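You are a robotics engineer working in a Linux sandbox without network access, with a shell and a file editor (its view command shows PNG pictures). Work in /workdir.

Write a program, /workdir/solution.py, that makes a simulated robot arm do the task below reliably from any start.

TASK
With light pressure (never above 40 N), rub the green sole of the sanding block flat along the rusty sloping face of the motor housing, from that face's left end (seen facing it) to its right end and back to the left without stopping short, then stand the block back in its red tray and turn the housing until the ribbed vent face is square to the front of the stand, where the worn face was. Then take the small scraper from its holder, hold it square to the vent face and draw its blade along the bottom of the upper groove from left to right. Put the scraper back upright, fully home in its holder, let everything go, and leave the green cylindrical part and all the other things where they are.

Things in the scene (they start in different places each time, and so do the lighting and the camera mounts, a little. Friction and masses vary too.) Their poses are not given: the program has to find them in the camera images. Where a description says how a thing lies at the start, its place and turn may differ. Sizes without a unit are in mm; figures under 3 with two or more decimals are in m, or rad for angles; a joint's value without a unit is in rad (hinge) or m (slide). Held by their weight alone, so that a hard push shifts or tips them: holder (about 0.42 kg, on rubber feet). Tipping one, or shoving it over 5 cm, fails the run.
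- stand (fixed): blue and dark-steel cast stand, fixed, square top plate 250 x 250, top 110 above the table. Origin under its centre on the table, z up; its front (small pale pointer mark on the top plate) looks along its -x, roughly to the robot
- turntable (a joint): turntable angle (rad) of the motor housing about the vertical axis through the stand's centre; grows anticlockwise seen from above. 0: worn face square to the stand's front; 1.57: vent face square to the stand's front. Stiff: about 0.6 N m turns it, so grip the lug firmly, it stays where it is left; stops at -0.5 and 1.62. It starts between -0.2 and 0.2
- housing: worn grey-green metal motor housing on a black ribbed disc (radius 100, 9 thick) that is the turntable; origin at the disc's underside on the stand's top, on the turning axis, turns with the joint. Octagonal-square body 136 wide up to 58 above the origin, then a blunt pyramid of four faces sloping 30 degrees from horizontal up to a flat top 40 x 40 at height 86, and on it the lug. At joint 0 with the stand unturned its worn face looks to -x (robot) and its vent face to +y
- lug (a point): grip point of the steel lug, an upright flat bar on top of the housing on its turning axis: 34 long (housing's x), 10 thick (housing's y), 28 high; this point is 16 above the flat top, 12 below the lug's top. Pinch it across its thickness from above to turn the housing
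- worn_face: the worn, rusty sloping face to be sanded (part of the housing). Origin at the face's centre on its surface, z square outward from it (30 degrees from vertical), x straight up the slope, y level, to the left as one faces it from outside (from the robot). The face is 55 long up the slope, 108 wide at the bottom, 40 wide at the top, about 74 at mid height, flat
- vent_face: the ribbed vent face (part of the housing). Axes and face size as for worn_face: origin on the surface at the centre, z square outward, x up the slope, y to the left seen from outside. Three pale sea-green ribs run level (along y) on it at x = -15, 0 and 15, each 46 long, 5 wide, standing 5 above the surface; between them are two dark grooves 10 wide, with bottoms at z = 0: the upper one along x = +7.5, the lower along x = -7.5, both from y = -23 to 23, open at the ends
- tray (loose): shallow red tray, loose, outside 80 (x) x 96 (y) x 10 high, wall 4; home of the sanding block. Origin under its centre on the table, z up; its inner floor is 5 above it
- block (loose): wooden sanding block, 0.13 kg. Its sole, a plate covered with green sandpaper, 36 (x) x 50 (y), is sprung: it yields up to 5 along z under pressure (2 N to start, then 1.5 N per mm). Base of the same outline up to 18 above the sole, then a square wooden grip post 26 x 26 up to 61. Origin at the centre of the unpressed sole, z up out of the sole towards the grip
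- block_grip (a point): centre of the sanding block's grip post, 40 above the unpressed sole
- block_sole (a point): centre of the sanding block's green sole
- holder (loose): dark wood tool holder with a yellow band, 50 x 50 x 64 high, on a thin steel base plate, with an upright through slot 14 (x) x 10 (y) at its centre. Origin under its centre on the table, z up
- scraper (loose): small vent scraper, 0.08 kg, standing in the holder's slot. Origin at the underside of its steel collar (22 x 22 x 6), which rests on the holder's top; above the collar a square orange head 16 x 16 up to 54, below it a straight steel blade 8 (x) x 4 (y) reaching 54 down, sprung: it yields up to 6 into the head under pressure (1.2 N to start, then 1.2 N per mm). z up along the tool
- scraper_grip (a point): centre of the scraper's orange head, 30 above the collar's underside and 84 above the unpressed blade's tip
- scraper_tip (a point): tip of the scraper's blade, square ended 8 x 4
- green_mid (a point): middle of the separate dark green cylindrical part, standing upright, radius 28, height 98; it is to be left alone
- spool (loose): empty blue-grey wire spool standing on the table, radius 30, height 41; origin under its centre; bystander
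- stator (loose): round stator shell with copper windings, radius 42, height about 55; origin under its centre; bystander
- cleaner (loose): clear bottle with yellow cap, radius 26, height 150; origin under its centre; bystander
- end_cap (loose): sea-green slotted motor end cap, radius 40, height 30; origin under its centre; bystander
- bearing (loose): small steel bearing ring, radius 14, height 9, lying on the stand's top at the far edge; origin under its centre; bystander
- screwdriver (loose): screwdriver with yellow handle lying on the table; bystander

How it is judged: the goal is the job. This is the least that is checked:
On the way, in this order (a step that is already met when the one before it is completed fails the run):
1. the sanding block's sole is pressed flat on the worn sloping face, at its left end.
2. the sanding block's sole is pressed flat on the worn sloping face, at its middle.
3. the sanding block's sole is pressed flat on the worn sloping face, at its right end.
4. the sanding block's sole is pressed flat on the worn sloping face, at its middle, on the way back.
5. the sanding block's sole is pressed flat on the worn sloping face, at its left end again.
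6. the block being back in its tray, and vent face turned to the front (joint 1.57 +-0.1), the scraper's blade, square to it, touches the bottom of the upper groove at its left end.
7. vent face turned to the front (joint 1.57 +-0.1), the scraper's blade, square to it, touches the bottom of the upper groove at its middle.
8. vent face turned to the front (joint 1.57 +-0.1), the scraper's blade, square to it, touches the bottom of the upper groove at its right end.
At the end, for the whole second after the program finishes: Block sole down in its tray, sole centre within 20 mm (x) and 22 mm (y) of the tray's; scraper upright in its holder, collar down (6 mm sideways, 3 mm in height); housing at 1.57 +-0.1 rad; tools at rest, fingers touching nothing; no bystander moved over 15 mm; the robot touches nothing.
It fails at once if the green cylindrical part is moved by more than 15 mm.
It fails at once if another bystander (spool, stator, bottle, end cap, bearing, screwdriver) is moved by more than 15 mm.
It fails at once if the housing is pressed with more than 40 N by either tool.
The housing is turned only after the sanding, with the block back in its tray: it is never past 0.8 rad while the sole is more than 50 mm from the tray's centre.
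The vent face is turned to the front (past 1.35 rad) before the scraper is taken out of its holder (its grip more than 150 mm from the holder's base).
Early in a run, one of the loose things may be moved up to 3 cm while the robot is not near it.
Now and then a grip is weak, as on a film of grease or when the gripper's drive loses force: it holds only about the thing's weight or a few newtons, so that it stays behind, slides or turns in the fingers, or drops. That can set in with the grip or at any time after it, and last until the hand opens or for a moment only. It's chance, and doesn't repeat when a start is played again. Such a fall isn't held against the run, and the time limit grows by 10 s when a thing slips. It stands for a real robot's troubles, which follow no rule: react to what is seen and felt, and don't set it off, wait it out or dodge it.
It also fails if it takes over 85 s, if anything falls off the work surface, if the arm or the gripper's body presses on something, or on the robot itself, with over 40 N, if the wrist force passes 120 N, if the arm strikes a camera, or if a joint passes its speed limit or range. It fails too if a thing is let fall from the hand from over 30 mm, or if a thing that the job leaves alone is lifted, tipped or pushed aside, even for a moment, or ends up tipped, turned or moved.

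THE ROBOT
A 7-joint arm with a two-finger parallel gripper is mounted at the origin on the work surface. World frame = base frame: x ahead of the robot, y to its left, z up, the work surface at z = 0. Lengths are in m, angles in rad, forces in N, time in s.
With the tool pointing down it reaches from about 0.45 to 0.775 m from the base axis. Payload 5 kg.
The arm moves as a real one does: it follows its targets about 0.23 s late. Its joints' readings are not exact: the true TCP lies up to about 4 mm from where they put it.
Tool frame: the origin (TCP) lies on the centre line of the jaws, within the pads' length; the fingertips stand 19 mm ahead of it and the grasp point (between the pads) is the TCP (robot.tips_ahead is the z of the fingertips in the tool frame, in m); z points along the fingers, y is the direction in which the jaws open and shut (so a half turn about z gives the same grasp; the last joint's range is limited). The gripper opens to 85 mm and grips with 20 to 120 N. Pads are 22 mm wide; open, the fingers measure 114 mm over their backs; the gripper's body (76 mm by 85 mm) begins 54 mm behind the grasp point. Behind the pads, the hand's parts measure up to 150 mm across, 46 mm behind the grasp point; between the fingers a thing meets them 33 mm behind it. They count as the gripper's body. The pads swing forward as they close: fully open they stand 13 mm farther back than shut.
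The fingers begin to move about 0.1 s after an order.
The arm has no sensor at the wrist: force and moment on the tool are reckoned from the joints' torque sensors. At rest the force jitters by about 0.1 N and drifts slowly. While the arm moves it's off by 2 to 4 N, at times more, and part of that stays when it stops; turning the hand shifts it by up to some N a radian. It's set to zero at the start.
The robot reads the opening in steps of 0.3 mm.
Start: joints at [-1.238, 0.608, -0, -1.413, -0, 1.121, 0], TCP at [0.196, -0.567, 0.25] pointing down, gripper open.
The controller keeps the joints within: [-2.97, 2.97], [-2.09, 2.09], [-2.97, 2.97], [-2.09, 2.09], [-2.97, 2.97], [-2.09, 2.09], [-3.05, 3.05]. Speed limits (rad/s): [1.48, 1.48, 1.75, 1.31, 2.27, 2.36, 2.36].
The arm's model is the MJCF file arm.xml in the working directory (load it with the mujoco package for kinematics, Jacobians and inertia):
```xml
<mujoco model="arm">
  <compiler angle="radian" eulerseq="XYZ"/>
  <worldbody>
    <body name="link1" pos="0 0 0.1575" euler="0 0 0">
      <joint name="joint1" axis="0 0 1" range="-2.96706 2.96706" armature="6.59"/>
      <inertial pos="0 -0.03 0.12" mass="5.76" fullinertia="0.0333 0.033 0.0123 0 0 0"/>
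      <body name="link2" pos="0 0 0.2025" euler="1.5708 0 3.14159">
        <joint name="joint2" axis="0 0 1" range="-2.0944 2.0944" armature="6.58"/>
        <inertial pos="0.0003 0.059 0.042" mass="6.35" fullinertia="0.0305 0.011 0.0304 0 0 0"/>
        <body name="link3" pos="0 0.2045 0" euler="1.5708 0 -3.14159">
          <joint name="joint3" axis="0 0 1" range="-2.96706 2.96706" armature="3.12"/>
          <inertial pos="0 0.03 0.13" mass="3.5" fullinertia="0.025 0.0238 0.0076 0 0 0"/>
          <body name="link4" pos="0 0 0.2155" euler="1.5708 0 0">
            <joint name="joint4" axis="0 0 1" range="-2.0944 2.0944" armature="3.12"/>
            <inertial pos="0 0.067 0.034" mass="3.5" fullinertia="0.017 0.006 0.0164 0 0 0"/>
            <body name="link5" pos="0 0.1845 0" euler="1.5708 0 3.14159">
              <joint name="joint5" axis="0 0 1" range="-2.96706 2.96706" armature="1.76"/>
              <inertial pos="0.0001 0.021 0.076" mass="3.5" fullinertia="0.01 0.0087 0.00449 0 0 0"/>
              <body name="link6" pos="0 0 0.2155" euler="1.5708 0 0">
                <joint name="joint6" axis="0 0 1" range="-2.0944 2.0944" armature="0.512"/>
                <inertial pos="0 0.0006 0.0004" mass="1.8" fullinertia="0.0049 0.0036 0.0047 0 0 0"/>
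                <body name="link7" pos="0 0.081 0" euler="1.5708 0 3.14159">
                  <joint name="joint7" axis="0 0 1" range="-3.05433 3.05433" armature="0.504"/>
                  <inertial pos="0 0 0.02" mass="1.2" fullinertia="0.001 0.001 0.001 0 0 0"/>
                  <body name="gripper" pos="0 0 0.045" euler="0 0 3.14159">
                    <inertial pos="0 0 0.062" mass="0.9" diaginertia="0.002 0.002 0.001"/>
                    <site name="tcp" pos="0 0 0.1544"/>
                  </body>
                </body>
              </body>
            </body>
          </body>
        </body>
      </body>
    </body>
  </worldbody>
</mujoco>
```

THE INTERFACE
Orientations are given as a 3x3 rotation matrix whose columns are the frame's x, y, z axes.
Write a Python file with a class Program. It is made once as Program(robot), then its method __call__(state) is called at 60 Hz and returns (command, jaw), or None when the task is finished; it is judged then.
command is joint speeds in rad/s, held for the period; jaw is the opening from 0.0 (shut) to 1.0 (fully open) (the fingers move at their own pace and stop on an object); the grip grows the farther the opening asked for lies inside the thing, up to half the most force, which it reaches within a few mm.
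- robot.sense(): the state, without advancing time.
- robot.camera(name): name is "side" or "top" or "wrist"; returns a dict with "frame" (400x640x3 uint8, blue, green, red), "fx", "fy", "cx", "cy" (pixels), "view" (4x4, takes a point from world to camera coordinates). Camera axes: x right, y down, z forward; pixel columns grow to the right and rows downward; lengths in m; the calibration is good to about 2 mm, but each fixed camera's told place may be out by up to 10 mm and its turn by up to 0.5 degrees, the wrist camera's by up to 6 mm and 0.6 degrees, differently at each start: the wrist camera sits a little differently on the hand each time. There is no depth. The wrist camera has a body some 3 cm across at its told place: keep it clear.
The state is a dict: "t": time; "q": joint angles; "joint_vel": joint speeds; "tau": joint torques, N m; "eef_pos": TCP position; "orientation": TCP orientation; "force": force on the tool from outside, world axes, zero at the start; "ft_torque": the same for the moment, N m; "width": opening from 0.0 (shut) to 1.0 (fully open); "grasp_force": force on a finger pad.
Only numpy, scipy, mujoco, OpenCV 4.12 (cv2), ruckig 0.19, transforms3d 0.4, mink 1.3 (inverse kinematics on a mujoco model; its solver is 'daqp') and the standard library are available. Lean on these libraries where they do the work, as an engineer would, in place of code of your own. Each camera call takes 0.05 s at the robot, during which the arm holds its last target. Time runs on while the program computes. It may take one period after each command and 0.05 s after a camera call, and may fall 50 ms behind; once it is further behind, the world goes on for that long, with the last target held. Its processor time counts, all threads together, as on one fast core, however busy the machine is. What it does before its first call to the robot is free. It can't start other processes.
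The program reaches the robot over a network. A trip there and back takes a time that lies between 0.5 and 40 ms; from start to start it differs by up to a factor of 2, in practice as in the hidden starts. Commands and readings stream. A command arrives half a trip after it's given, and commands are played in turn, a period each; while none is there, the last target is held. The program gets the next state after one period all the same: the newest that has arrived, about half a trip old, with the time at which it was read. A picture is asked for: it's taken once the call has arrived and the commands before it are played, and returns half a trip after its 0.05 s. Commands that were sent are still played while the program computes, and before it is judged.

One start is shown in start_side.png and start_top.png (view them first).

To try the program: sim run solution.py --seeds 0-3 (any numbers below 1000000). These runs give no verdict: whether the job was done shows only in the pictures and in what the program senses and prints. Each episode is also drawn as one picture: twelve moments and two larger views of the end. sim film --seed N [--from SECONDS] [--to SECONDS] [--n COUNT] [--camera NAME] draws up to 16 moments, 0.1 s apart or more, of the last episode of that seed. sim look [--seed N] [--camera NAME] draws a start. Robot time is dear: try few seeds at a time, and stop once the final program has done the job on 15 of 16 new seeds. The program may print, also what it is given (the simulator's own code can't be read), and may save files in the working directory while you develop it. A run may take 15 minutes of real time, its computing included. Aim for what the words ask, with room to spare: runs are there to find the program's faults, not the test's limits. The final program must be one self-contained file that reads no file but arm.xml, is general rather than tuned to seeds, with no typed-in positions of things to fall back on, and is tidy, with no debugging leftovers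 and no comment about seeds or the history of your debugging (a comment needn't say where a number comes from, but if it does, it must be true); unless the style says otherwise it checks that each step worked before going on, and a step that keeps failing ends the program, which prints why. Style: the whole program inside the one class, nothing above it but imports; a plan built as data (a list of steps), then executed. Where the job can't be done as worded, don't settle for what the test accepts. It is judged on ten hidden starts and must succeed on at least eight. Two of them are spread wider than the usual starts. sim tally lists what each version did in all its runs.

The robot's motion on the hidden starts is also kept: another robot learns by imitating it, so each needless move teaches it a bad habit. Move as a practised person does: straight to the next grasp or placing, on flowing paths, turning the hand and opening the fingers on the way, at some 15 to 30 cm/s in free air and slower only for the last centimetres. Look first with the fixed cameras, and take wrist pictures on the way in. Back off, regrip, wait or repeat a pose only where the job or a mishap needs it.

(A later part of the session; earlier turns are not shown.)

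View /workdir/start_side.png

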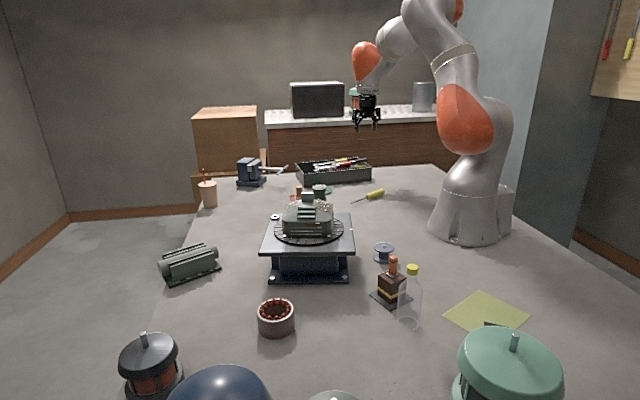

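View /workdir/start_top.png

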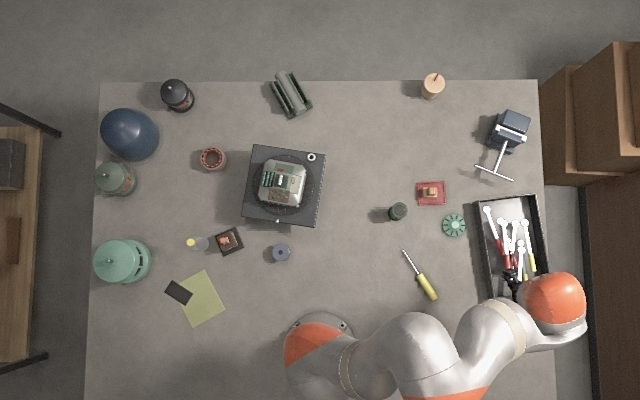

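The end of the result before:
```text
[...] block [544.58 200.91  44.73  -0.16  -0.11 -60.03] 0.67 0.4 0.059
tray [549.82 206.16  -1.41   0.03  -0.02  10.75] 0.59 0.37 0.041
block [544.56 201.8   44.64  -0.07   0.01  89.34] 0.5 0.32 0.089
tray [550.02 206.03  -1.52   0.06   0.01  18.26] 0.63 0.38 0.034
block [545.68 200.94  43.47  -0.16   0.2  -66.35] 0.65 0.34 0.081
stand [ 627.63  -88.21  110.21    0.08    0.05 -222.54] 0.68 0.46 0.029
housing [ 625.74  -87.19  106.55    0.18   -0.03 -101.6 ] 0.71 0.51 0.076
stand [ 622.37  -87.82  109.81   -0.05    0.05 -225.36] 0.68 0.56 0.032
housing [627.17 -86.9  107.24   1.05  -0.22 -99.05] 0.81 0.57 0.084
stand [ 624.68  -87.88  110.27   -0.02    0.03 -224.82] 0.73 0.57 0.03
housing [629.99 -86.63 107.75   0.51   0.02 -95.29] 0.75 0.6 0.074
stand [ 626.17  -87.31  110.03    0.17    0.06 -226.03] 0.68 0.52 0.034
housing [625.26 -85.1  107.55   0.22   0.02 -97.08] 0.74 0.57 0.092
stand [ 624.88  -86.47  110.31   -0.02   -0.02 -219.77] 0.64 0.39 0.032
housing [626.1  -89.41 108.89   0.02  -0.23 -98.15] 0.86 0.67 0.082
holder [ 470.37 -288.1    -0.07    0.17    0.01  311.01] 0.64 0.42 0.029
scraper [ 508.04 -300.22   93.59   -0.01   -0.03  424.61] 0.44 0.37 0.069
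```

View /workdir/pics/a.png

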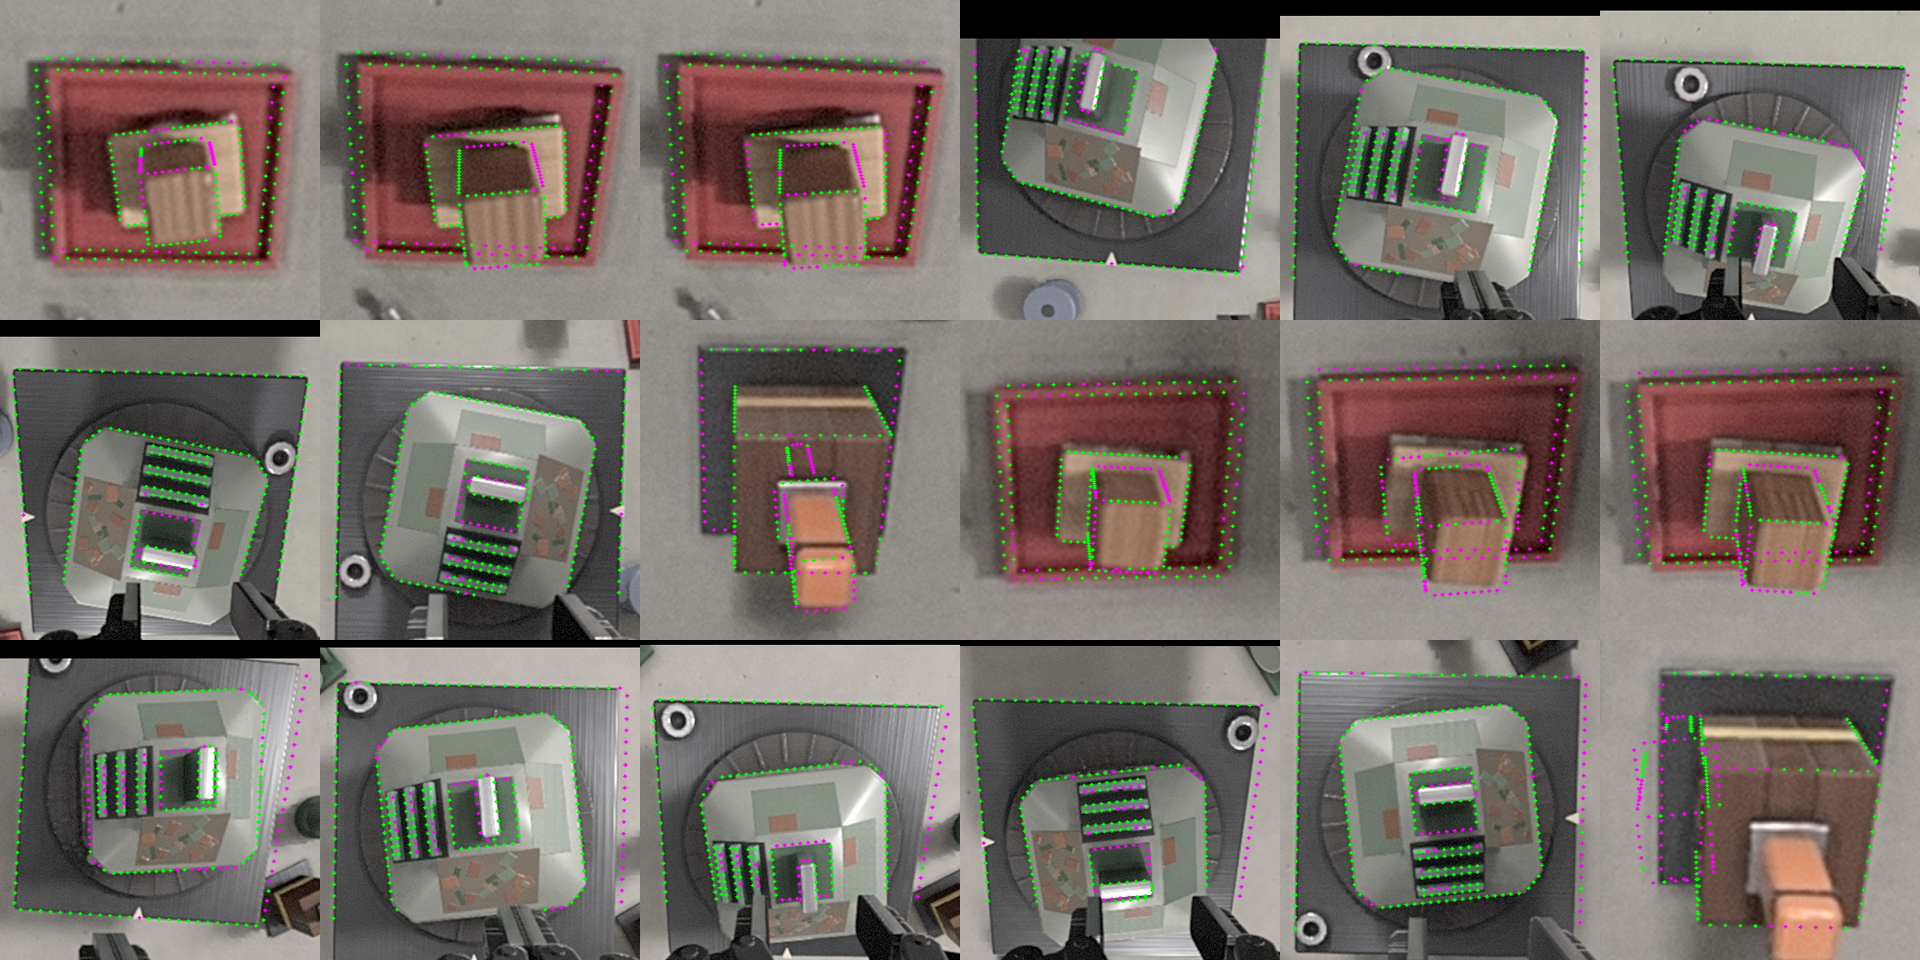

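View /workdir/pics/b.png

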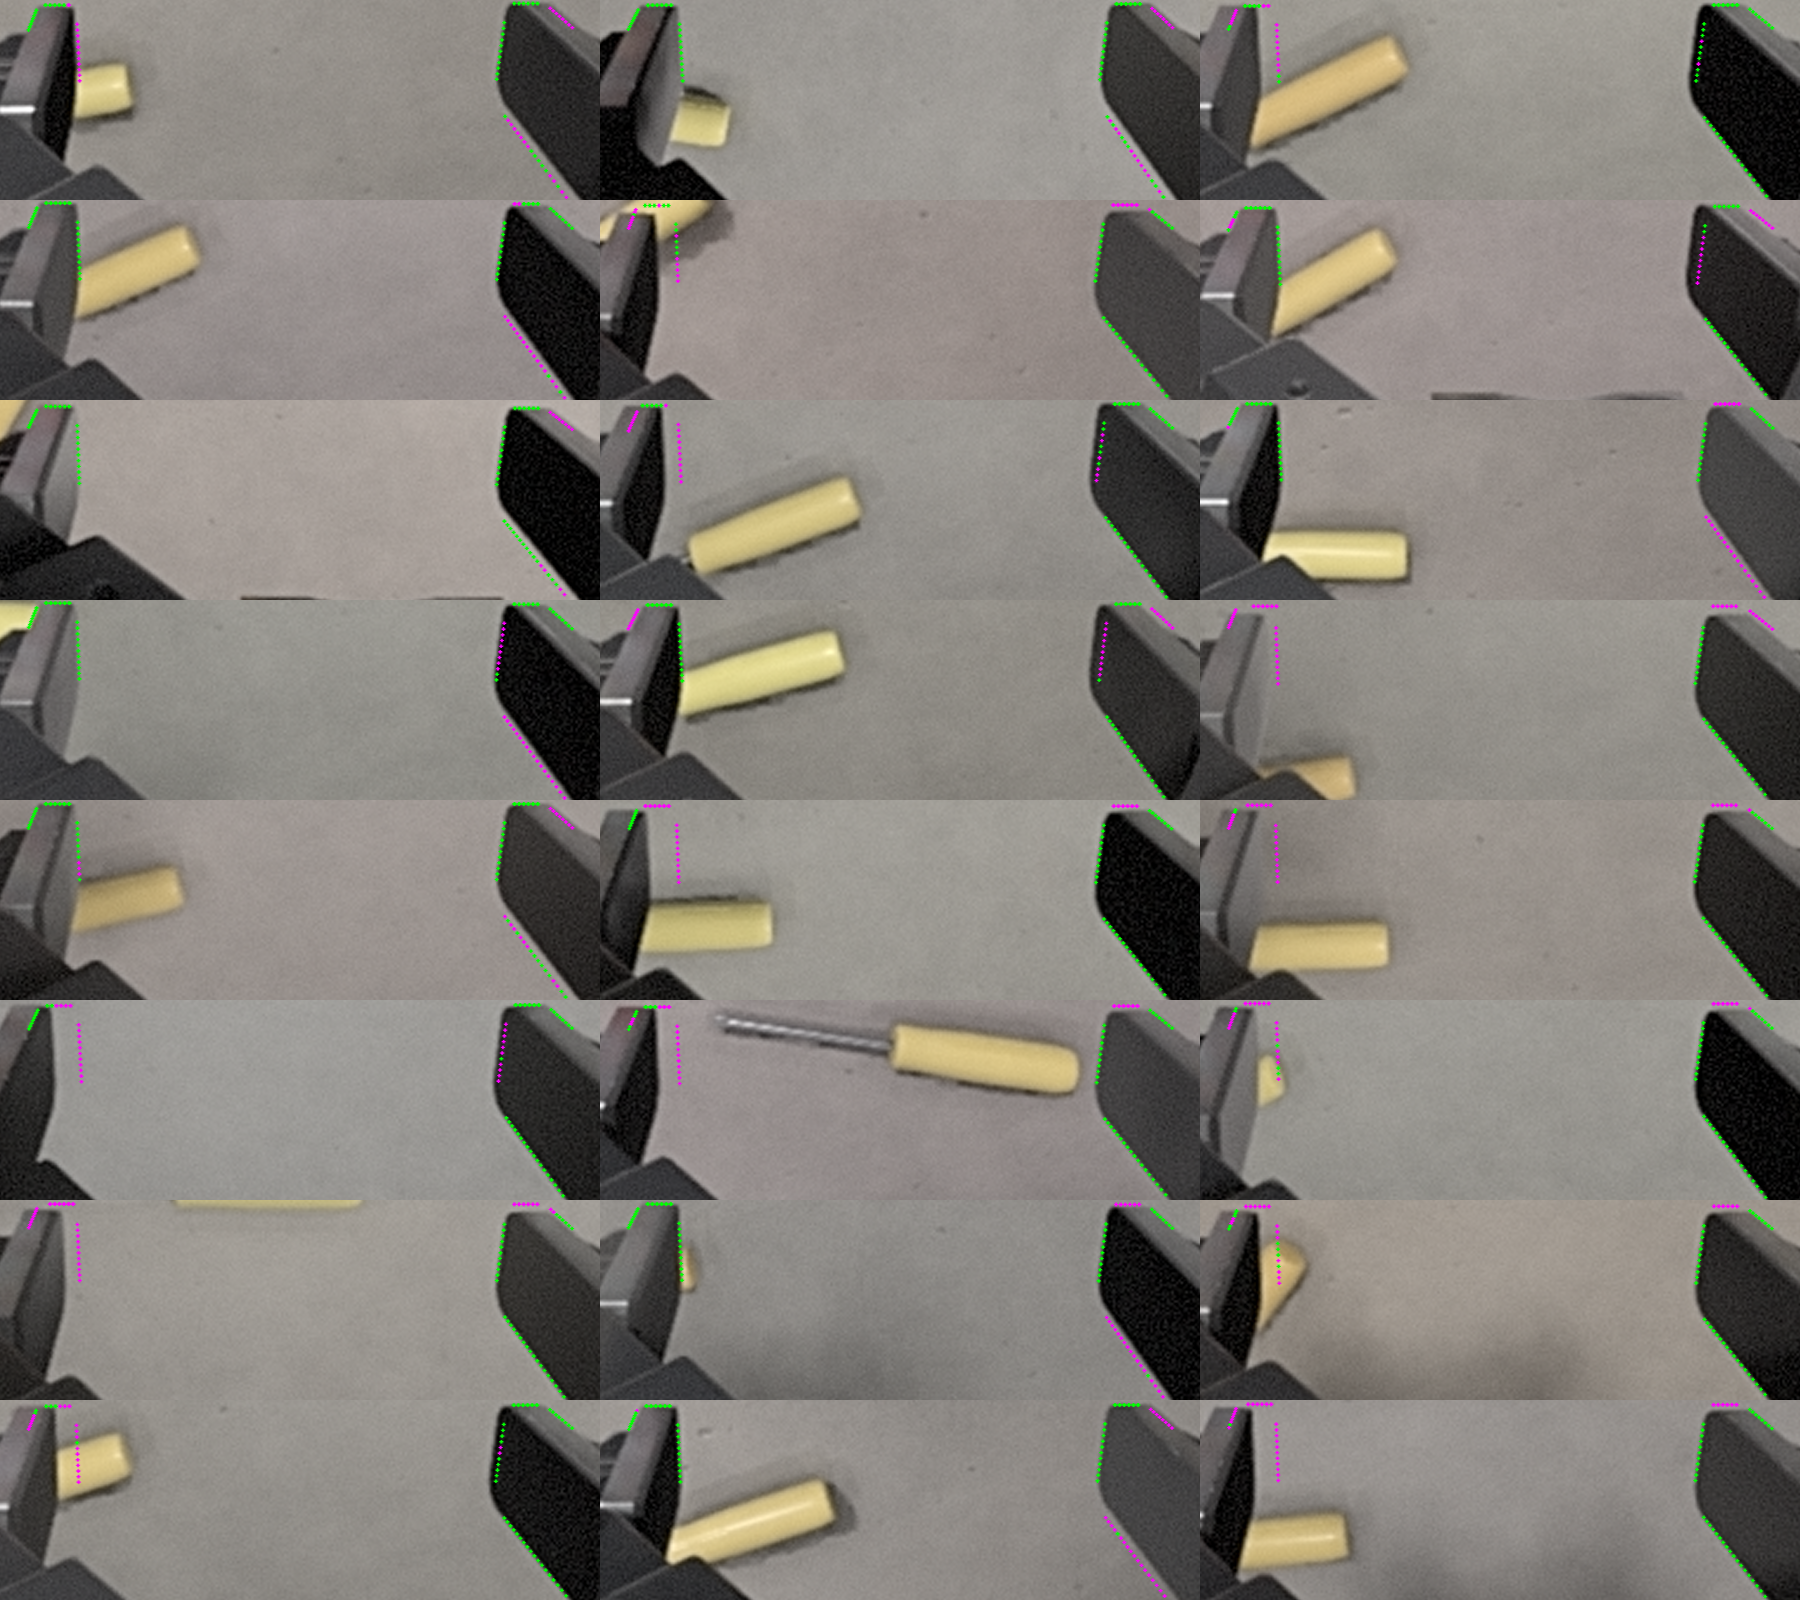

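```bash
cd /workdir; python - <<'E'
s=open('dev/vis.py').read()
s=s.replace("""        im=cv2.getRectSubPix(pic['frame'],tuple(int(k) for k in hi-lo+1),tuple((lo+hi)/2),patchType=cv2.CV_32F)
        im=cv2.GaussianBlur(im,(0,0),1.0)
""","""        im=cv2.warpAffine(s.soft(pic),np.array([[1.,0,-lo[0]],[0,1,-lo[1]]]),tuple(int(k) for k in hi-lo+1),flags=cv2.INTER_NEAREST,borderMode=cv2.BORDER_REPLICATE)
""")
s=s.replace("""        if 'soft' not in pic: pic['soft']=cv2.GaussianBlur(pic['frame'].astype(np.float32),(0,0),0.7)
""","").replace("cv2.remap(pic['soft']","cv2.remap(s.soft(pic)")
s=s.replace("""    def search(""","""    def soft(s,pic):
        if 'soft' not in pic:
            im=cv2.GaussianBlur(pic['frame'].astype(np.float32),(0,0),0.8)
            pic['soft']=cv2.transform(cv2.sqrt(im*im+900),(2*np.eye(3)-1/3).astype(np.float32))
        return pic['soft']
    def search(""")
open('dev/vis.py','w').write(s)
s=open('dev/t3.py').read()
s=s.replace("'pads',[H],","'pads',[H@F((.35*d,0,-d)) for d in np.arange(-.008,.0081,.001)],").replace("[F((x,y,z),(0,0,a+b)) for b in ys]","[F((x,y,z+dz),(0,0,a+b)) for b in ys for dz in (-.004,-.002,0,.002,.004)]").replace("[-.03,0,.03]","np.arange(-.04,.041,.01)").replace("np.arange(-.25,.26,.05)","np.arange(-.25,.26,.025)").replace("0.03,S,scr","0.03 if n!='scraper' else .015,S,scr").replace("D.append(s.dbg);","D.append(s.dbg); p[n]=T;")
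open('dev/t3.py','w').write(s)
E
OMP_NUM_THREADS=1 python dev/t3.py
```

View /workdir/pics/a.png

View /workdir/pics/b.png

```text
0 [-2.05  2.25 -6.72  0.   -0.   -4.32] 0.675 0.5521724224090576
1 [-2.46 -3.67 -3.57  0.   -0.   -3.89] 0.6375 0.6942227482795715
2 [ 0.22  0.4  -5.19  0.    0.   -2.72] 0.6375 0.6343428492546082
3 [-4.83  0.94 -1.14  0.    0.   -0.19] 0.625 0.6742657423019409
4 [ 0.91  2.31 -9.59  0.   -0.   -3.51] 0.6625 0.5791143178939819
5 [ 1.15  0.36  1.59  0.   -0.   -3.98] 0.6375 0.5566784739494324
6 [ 3.68  1.58  1.14  0.   -0.   -0.73] 0.6375 0.5922015905380249
7 [-0.   -1.49 -4.67  0.   -0.   -4.1 ] 0.6375 0.646824836730957
8 [-1.87 -2.07 -3.15  0.   -0.    0.08] 0.6125 0.6133744716644287
9 [-5.28  1.82  0.24 -0.   -0.    1.27] 0.775 0.6268699765205383
10 [-4.14 -3.8   1.34  0.   -0.   -1.38] 0.7 0.6359882950782776
11 [-0.81  2.6  -2.96 -0.   -0.    1.54] 0.6625 0.48861297965049744
12 [-3.41  1.51 -2.19  0.   -0.   -0.64] 0.6875 0.5567225217819214
13 [ 1.23 -0.42 -5.25 -0.   -0.    1.4 ] 0.7125 0.6875665783882141
14 [-0.89  3.16 -4.27 -0.    0.    2.05] 0.7125 0.5091063976287842
15 [ 0.35 -5.37 -5.23  0.    0.   -0.44] 0.775 0.7041214108467102
16 [ 3.14 -0.95 -5.59  0.   -0.   -1.2 ] 0.625 0.656909704208374
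17 [-4.04  1.08 -5.59  0.    0.   -0.61] 0.7 0.6617059707641602
18 [-3.81 -0.93 -4.93 -0.   -0.    2.97] 0.7 0.6823054552078247
19 [-2.09 -3.09 -1.55  0.   -0.   -0.37] 0.625 0.6647008657455444
20 [ 2.03  0.34 -4.82 -0.   -0.    1.42] 0.625 0.6860918402671814
21 [-0.27  0.21 -4.02  0.   -0.   -2.86] 0.7 0.5991470813751221
22 [-2.65  0.68  0.05  0.   -0.   -3.31] 0.675 0.6268796324729919
23 [-1.5   0.54 -6.86  0.   -0.   -2.24] 0.5875 0.6899839639663696
[-1.14 -0.08 -3.45  0.   -0.   -1.07] [2.41 2.17 2.82 0.   0.   2.13]
mount [ 0.25  0.38 -5.22  0.   -0.   -2.55] 0.625
tray [ 357.28 -319.36    3.95    0.01    0.04  146.52] 0.62 0.67 0.031
block [ 358.8  -327.66   40.91   -0.08    0.05  331.72] 0.66 0.47 0.122
tray [ 356.12 -325.13   -2.98    0.      0.19  197.56] 0.88 0.56 0.038
block [ 359.84 -328.32   40.08    0.08    0.05  305.59] 0.65 0.43 0.139
tray [ 356.05 -325.09   -2.97    0.03    0.17  198.13] 0.86 0.57 0.034
block [ 360.03 -328.2    40.48    0.14    0.08  296.56] 0.61 0.45 0.133
stand [557.13 -83.61 103.53  -0.16   0.04  27.86] 0.89 0.59 0.074
housing [ 557.23  -85.01  106.81    0.52    0.06 -142.5 ] 0.82 0.63 0.282
stand [551.3  -86.92 109.83   0.1   -0.06  21.73] 0.7 0.57 0.071
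housing [ 556.7   -84.26  105.5     0.28    0.08 -136.62] 0.85 0.58 0.3
stand [553.58 -87.96 112.13  -0.03   0.08  22.69] 0.7 0.59 0.069
housing [ 557.78  -84.56  106.42   -0.04    0.12 -137.18] 0.77 0.61 0.277
stand [553.95 -84.77 101.09  -0.18   0.23  22.22] 0.98 0.7 0.069
housing [ 555.11  -84.3   105.5     0.11   -0.15 -138.8 ] 0.83 0.61 0.252
stand [556.34 -84.95 101.74   0.18  -0.12  24.98] 0.88 0.63 0.073
housing [ 556.2   -87.46  106.49   -0.17   -0.15 -135.43] 0.84 0.61 0.281
holder [ 484.76 -367.6     4.35   -0.3    -0.01  -70.11] 0.75 0.51 0.044
scraper [ 484.6  -367.15   89.6     0.02   -0.08   34.03] 0.51 0.4 0.095
mount [-2.07  2.26 -6.68  0.   -0.   -4.41] 0.675
tray [542.71 202.38  -5.07   0.06   0.01  28.24] 0.97 0.57 0.03
block [542.2  201.72  42.74  -0.13  -0.11 -56.13] 0.66 0.42 0.102
tray [544.   201.41  -4.43   0.02  -0.07  25.04] 0.57 0.45 0.033
block [574.5  235.84  42.98  -0.08  -0.    28.12] 0.35 0.36 0.117
tray [547.54 200.83   0.71  -0.02   0.27  27.53] 0.64 0.46 0.036
block [571.03 236.06  41.17  -0.04  -0.04  42.95] 0.43 0.37 0.123
stand [ 626.28  -87.41  106.09    0.09    0.03 -222.5 ] 0.68 0.46 0.067
housing [ 624.44  -86.58  102.64    0.22    0.01 -101.68] 0.68 0.5 0.265
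stand [ 621.7   -87.09  105.85   -0.04    0.05 -225.21] 0.68 0.55 0.066
housing [626.5  -86.22 103.16   0.97  -0.24 -99.73] 0.81 0.56 0.318
stand [ 622.39  -87.73  109.54   -0.      0.01 -224.69] 0.73 0.56 0.066
housing [627.   -85.65 103.87   0.35  -0.01 -91.89] 0.7 0.57 0.281
stand [ 627.7   -90.76  114.      0.19    0.06 -225.84] 0.69 0.52 0.066
housing [624.32 -86.81 103.74   0.24  -0.01 -96.81] 0.76 0.54 0.278
stand [ 625.62  -85.87  106.26   -0.03   -0.03 -219.78] 0.64 0.42 0.068
housing [626.8  -88.81 104.69   0.08  -0.24 -97.72] 0.86 0.65 0.274
holder [ 471.07 -286.43    5.33   -0.22   -0.23  308.38] 0.7 0.47 0.038
scraper [ 469.84 -285.47   89.47    0.02    0.14  331.87] 0.55 0.42 0.077
```

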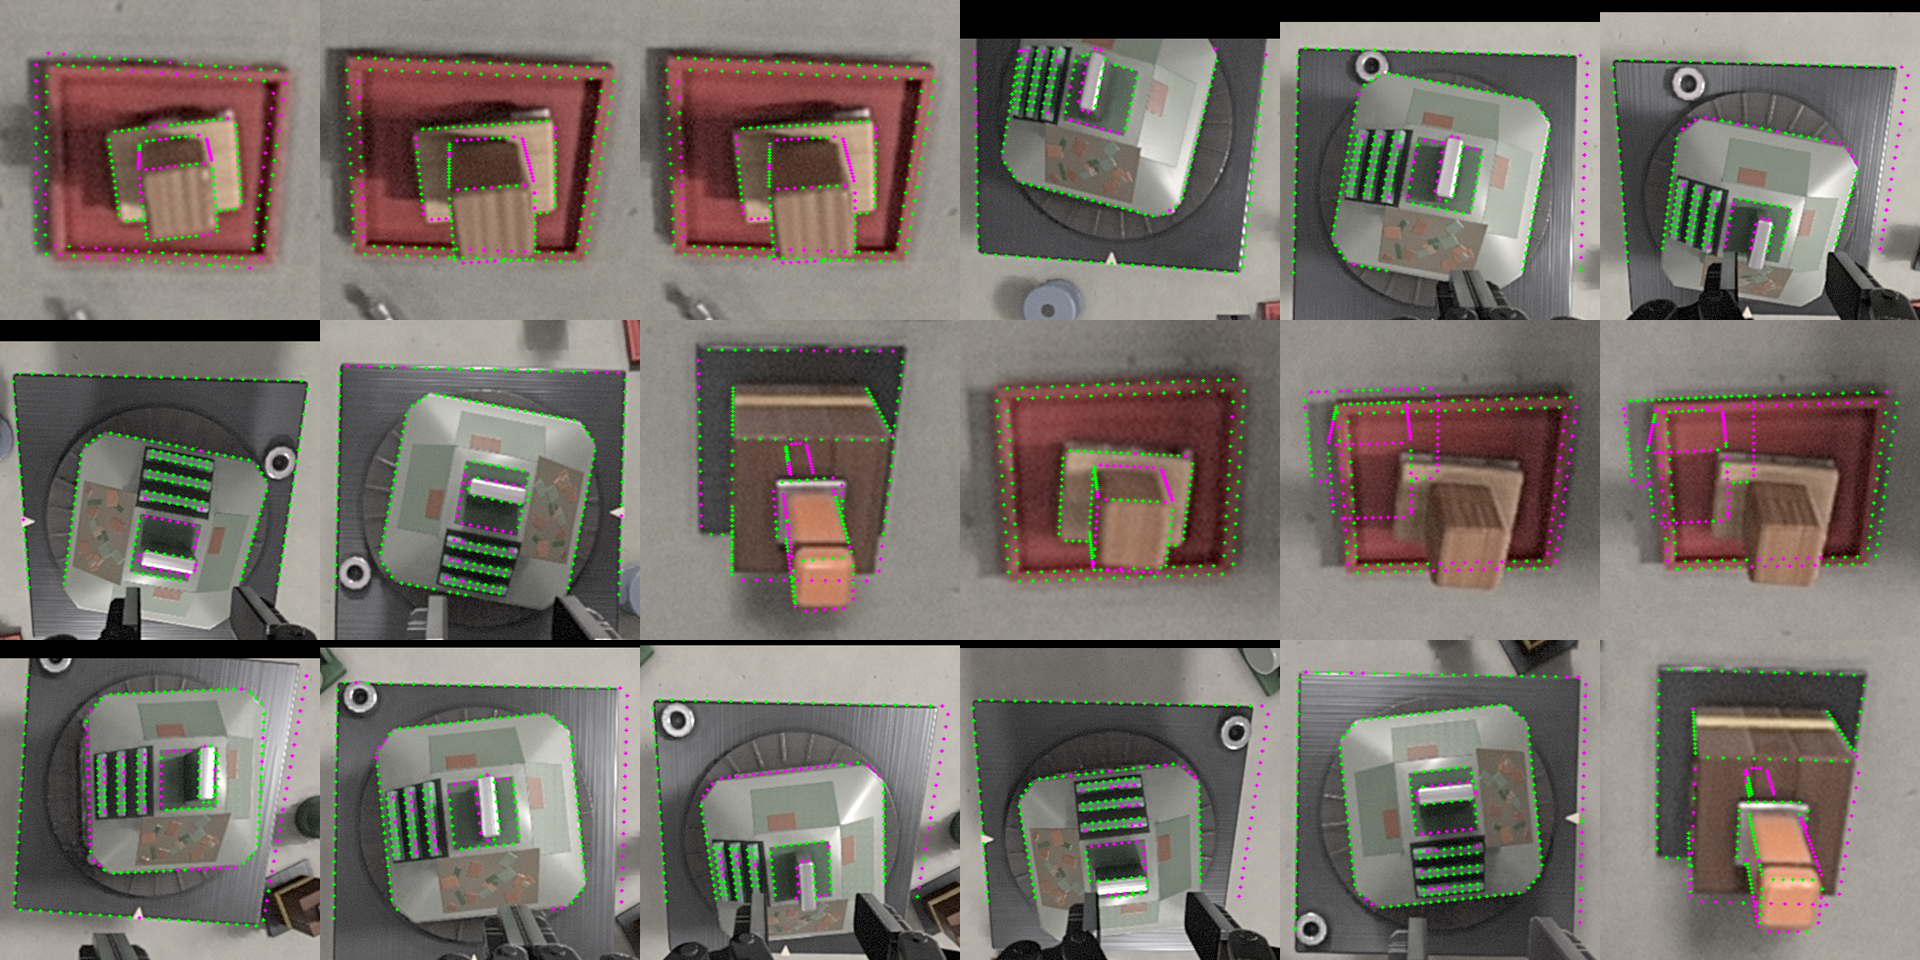

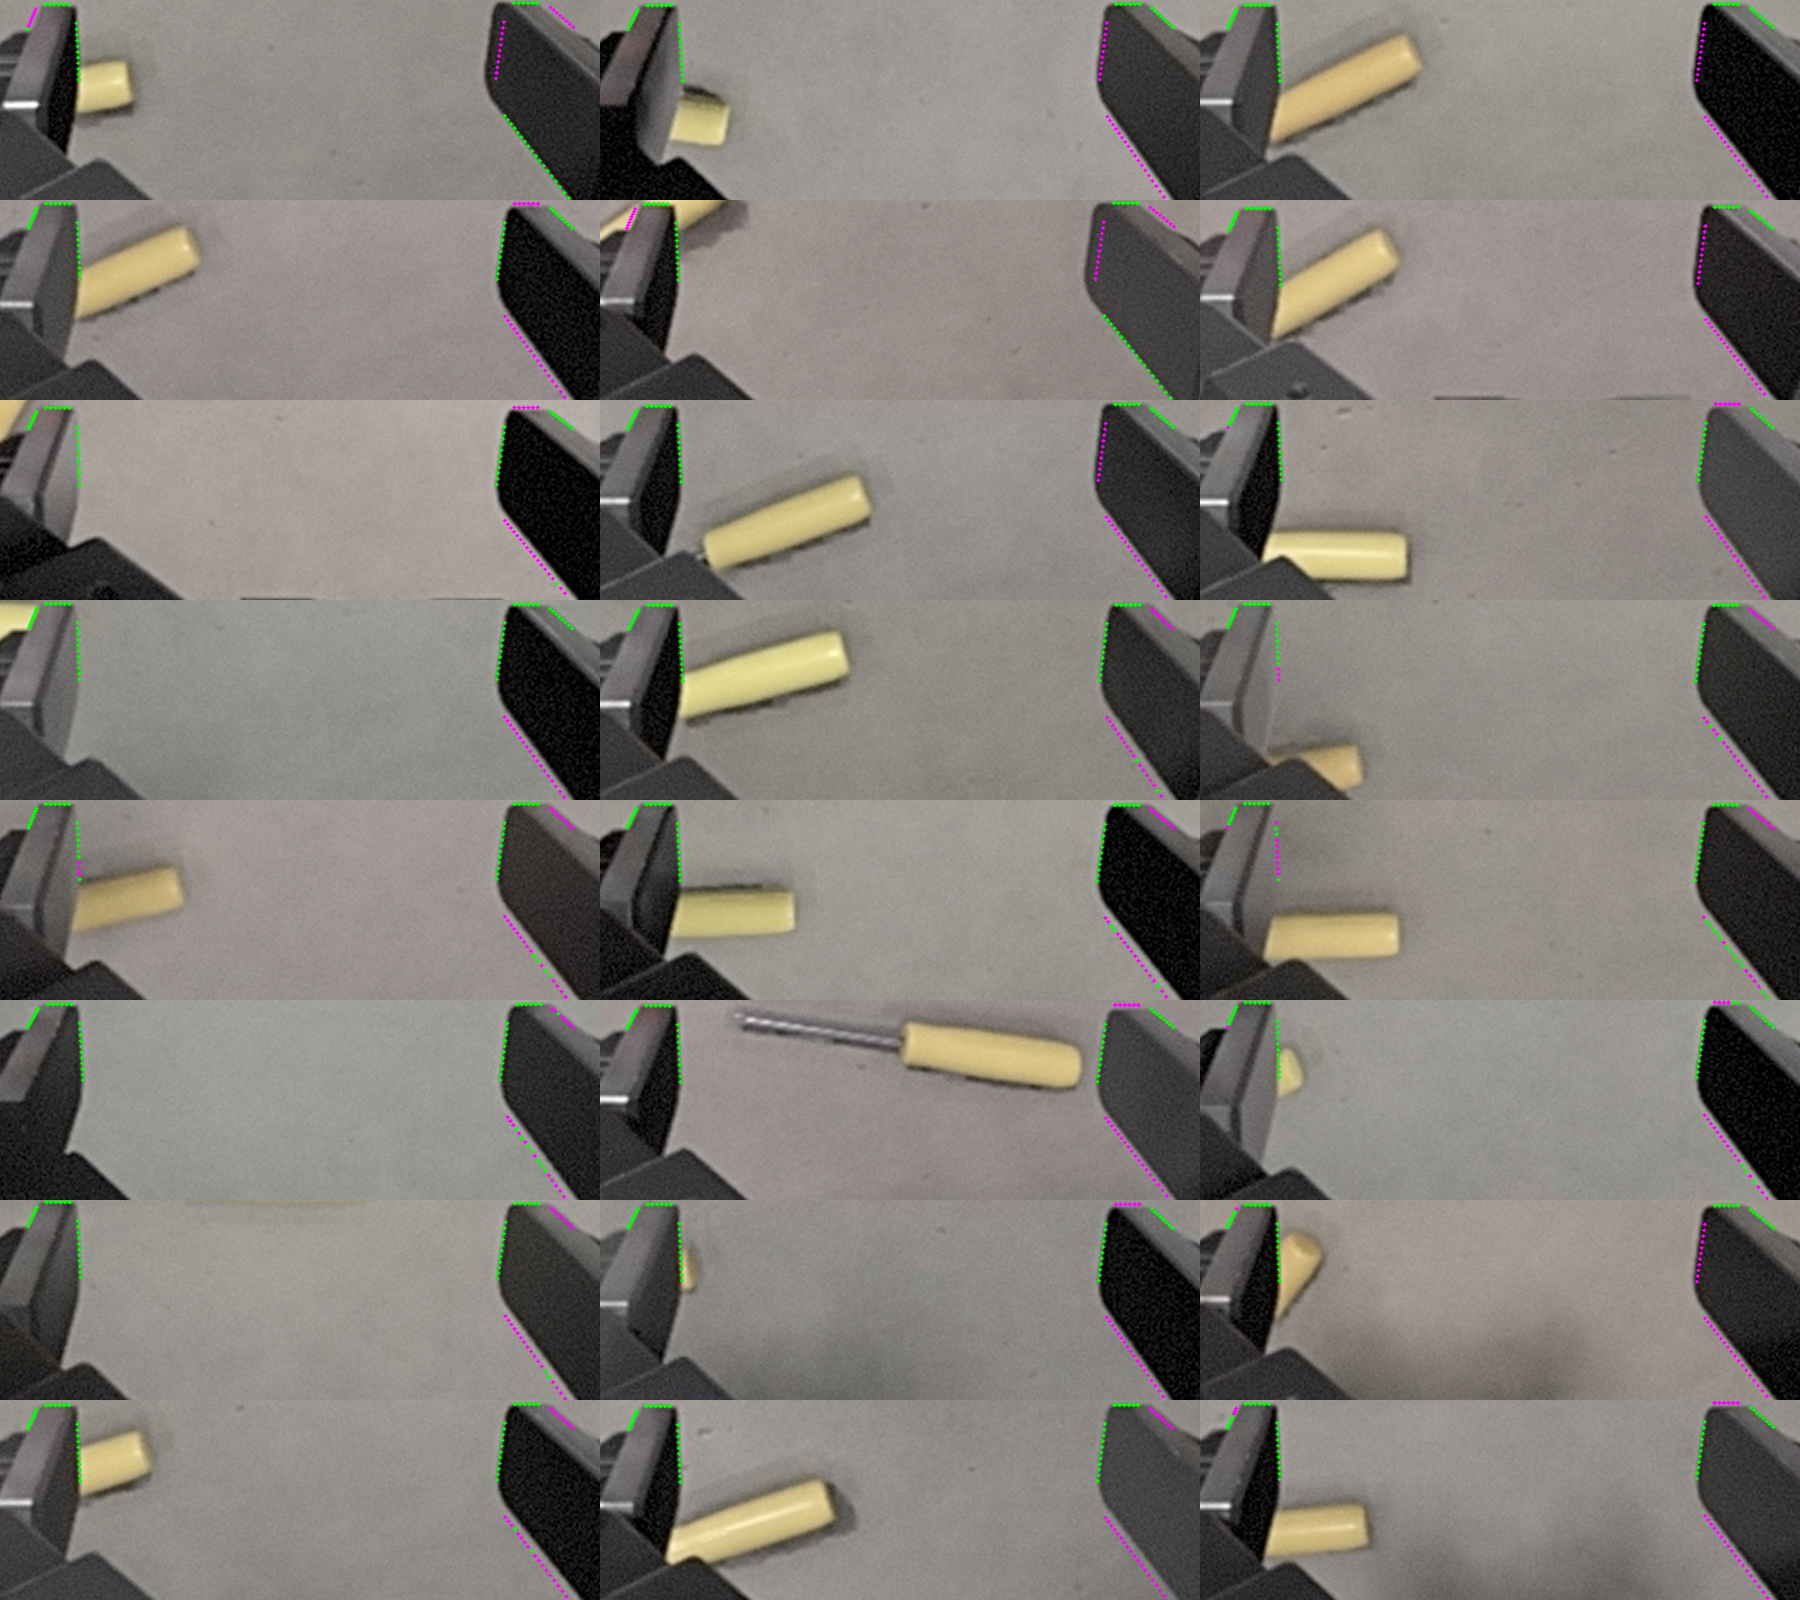

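```bash
cd /workdir; cat > dev/ba.py <<'E'
import sys; sys.path.insert(0,'dev')
from t3 import *
from scipy.optimize import least_squares
import mujoco
m=mujoco.MjModel.from_xml_path('arm.xml'); dd=mujoco.MjData(m)
def fk(q):
    dd.qpos[:]=q; mujoco.mj_kinematics(m,dd); T=np.eye(4); T[:3,:3]=dd.site_xmat[0].reshape(3,3); T[:3,3]=dd.site_xpos[0]; return T
obs=[]
for e in (0,1):
    P=pickle.load(open(f'data/fit{e}.pkl','rb')); P0=pickle.load(open(f'data/e{e:02d}.pkl','rb'))[1]
    M=np.linalg.inv(P0[1]['view']@hand(P0[1]['st']))
    for p,p0 in zip(P,P0):
        if p['tag']!='house': continue
        H=np.linalg.inv(p0['view'])@np.linalg.inv(M); scr=[(s.hand_hulls(p['st']['width']),H)]
        Th=p['housing']; a=vec(p['stand'])[5]/1000
        Ts,q=run(s.refine(p,s.shapes['stand'],F(Th[:3,3]-[0,0,.004],(0,0,a)),[.01,.01,.01,.02,.02,.1],scr+[(s.shapes['housing']['hulls'],Th)],reaches=(8,6,4,2,2)))
        print(vec(Ts),q); uv,n,res,w,pts=s.dbg; k=(abs(res)<1.5)&(w>0); obs.append((e,'s',p['st']['q'],(uv+n*res[:,None])[k],n[k],pts[k]))
        T,q=run(s.refine(p,s.shapes['housing'],Th,[.01,.01,.01,.02,.02,.1],scr,reaches=(3,3,3)))
        print(vec(T),q); uv,n,res,w,pts=s.dbg; k=(abs(res)<2.5)&(w>0); obs.append((e,'h',p['st']['q'],(uv+n*res[:,None])[k],n[k],pts[k]))
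init=[[557,-84,22,-138],[626,-87,-224,-98]]
def resid(x,free,det=False):
    out=[];g=x[34:]; lab=[]
    for e,kind,q,uv,n,pts in obs:
        y=x[17*e:17*e+17]/1000; C=fk(q+y[6:13])@F(y[:3])@M@F(rotvec=y[3:6]); p=np.array(init[e])/1000+y[13:]
        P=pts.copy()
        if kind=='s': P[:,:2]*=1+g[0]/125; l=np.zeros(len(P))
        else:
            rim=abs(P[:,2]-.0583)<1e-5; top=abs(P[:,2]-.086)<1e-5; lug=abs(P[:,2]-.114)<1e-5; rib=~(rim|top|lug)
            P[rim,:2]*=1+g[1]/68; P[rim,2]+=g[2]/1000; P[top,:2]*=1+g[3]/20; P[top,2]+=g[4]/1000
            V=s.apply(np.linalg.inv(s.vent),P[rib]); V[:,0]+=np.sign((V[:,0]*1000+7.5)%15-7.5)*g[7]/1000; V[:,2]+=g[8]/1000; P[rib]=s.apply(s.vent,V)
            P[lug,1]*=1+g[9]/5;P[lug,0]*=1+g[9]/17
            l=1*rim+2*top+3*lug+4*rib
        c=s.apply(np.linalg.inv(C)@F((p[0],p[1],.11),(0,0,p[2] if kind=='s' else p[3])),P); u=c[:,:2]/c[:,2:]
        u=u*(1+g[5]/1000*(u**2).sum(1,keepdims=True))*(302.5148+g[6])+(323.1911,192.3092)
        out.append(((u-uv)*n).sum(1)/.5); lab.append(l)
    r=np.concatenate(out)
    if det:
        l=np.concatenate(lab); print('rms',[round(float(np.sqrt(np.mean((r[l==k]*.5)**2))),2) for k in range(5)])
    sg=np.r_[[4]*3,[6]*3,[2]*7,[50]*4]
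    return np.r_[r*.3,x[:34]/np.tile(sg,2),g/free]
for free in ([3,3,3,3,3,1e-3,1e-3,1,1,1],[3,3,3,3,3,100,10,1,1,1],[.3,.3,.3,3,1,100,10,1,.3,1]):
    r=least_squares(resid,np.zeros(44),args=(np.array(free),),loss='soft_l1',f_scale=0.5); x=r.x; resid(x,np.array(free),True)
    print(r.cost,'\n',x[:17],'\n',x[17:34],'\n plate,rim,rimz,top,topz,k1,f,ribw,ribz,lug',x[34:])
E
OMP_NUM_THREADS=1 python dev/ba.py
```

```text
[556.92 -82.33  98.24  -2.31  -6.33  19.76] 0.9846153846153847
[ 556.69  -84.16  105.47    2.19    1.22 -137.29] 0.8354430379746836
[555.97 -82.8   98.24   1.34   4.71  23.36] 1.0
[ 557.39  -84.5   106.43    1.01    4.55 -136.96] 0.7829457364341085
[554.23 -84.71 100.93  -0.94   5.08  23.01] 0.984375
[ 555.31  -84.08  105.19    4.41   -3.22 -138.35] 0.8333333333333334
[556.34 -85.18 101.44   1.41   0.14  24.85] 0.8769230769230769
[ 556.4   -87.77  106.44   -6.96   -6.25 -134.87] 0.84472049689441
[ 628.26  -84.4    94.93    2.55    3.63 -223.75] 0.9545454545454546
[626.8  -85.95 102.77   6.34  -4.05 -95.27] 0.8397435897435898
[ 624.76  -84.71   98.93   -2.15   -1.23 -225.37] 0.9206349206349206
[626.45 -85.39 103.8    3.95   4.55 -93.72] 0.7209302325581395
[ 623.09  -87.15   98.81   -0.35    5.62 -224.39] 0.96875
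[624.44 -86.58 103.26   4.59  -1.27 -97.03] 0.746268656716418
[ 627.19  -89.3    99.4    -2.24   -0.92 -220.77] 0.8857142857142857
[627.14 -88.9  104.59  -1.24  -9.26 -96.63] 0.8333333333333334
rms [0.76, 0.72, 0.34, 0.95, 0.46]
89.75980360390821 
 [-0.59 -1.8   0.13  0.73  7.59  0.39  0.    0.17 -5.53  6.25 -1.5  -1.78 -0.07  2.42 -5.31  2.41 -2.06] 
 [ 3.5  -4.06  0.16 -2.7  11.47 -3.19 -0.03  0.07 -2.17  6.53 -0.09 -2.03 -0.36  3.99 -1.87 10.18  8.45] 
 plate,rim,rimz,top,topz,k1,f,ribw,ribz,lug [-0.82  0.55  1.61  0.88 -0.02 -0.   -0.    0.39  0.46 -0.49]
rms [0.77, 0.72, 0.32, 0.94, 0.46]
88.85843255217048 
 [-0.67 -1.64  1.35 -0.71  6.66  0.76  0.    0.23 -4.29  5.1  -1.74 -2.78 -0.03  2.24 -4.61  3.23 -1.19] 
 [ 3.33 -3.95  1.34 -3.73 10.82 -2.81 -0.03  0.26 -1.42  5.65  0.25 -2.96 -0.35  3.91 -1.26 10.41  8.59] 
 plate,rim,rimz,top,topz,k1,f,ribw,ribz,lug [ -0.18   0.71   1.66   0.92  -0.13 -10.62  -2.51   0.39   0.62  -0.49]
rms [0.79, 0.71, 0.3, 0.95, 0.46]
92.56309773438562 
 [-0.92 -1.58  2.44 -0.79  6.48  0.7  -0.    0.21 -3.11  4.72 -1.72 -3.14 -0.03  2.28 -3.89  4.39 -0.19] 
 [ 3.02 -3.9   2.47 -3.71 10.68 -3.11 -0.03  0.24 -0.84  5.42  0.43 -3.23 -0.36  3.95 -0.82 11.17  9.26] 
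 plate,rim,rimz,top,topz,k1,f,ribw,ribz,lug [ -0.25   0.71   1.17   0.89  -0.29 -11.91  -3.46   0.39   0.43  -0.5 ]
```

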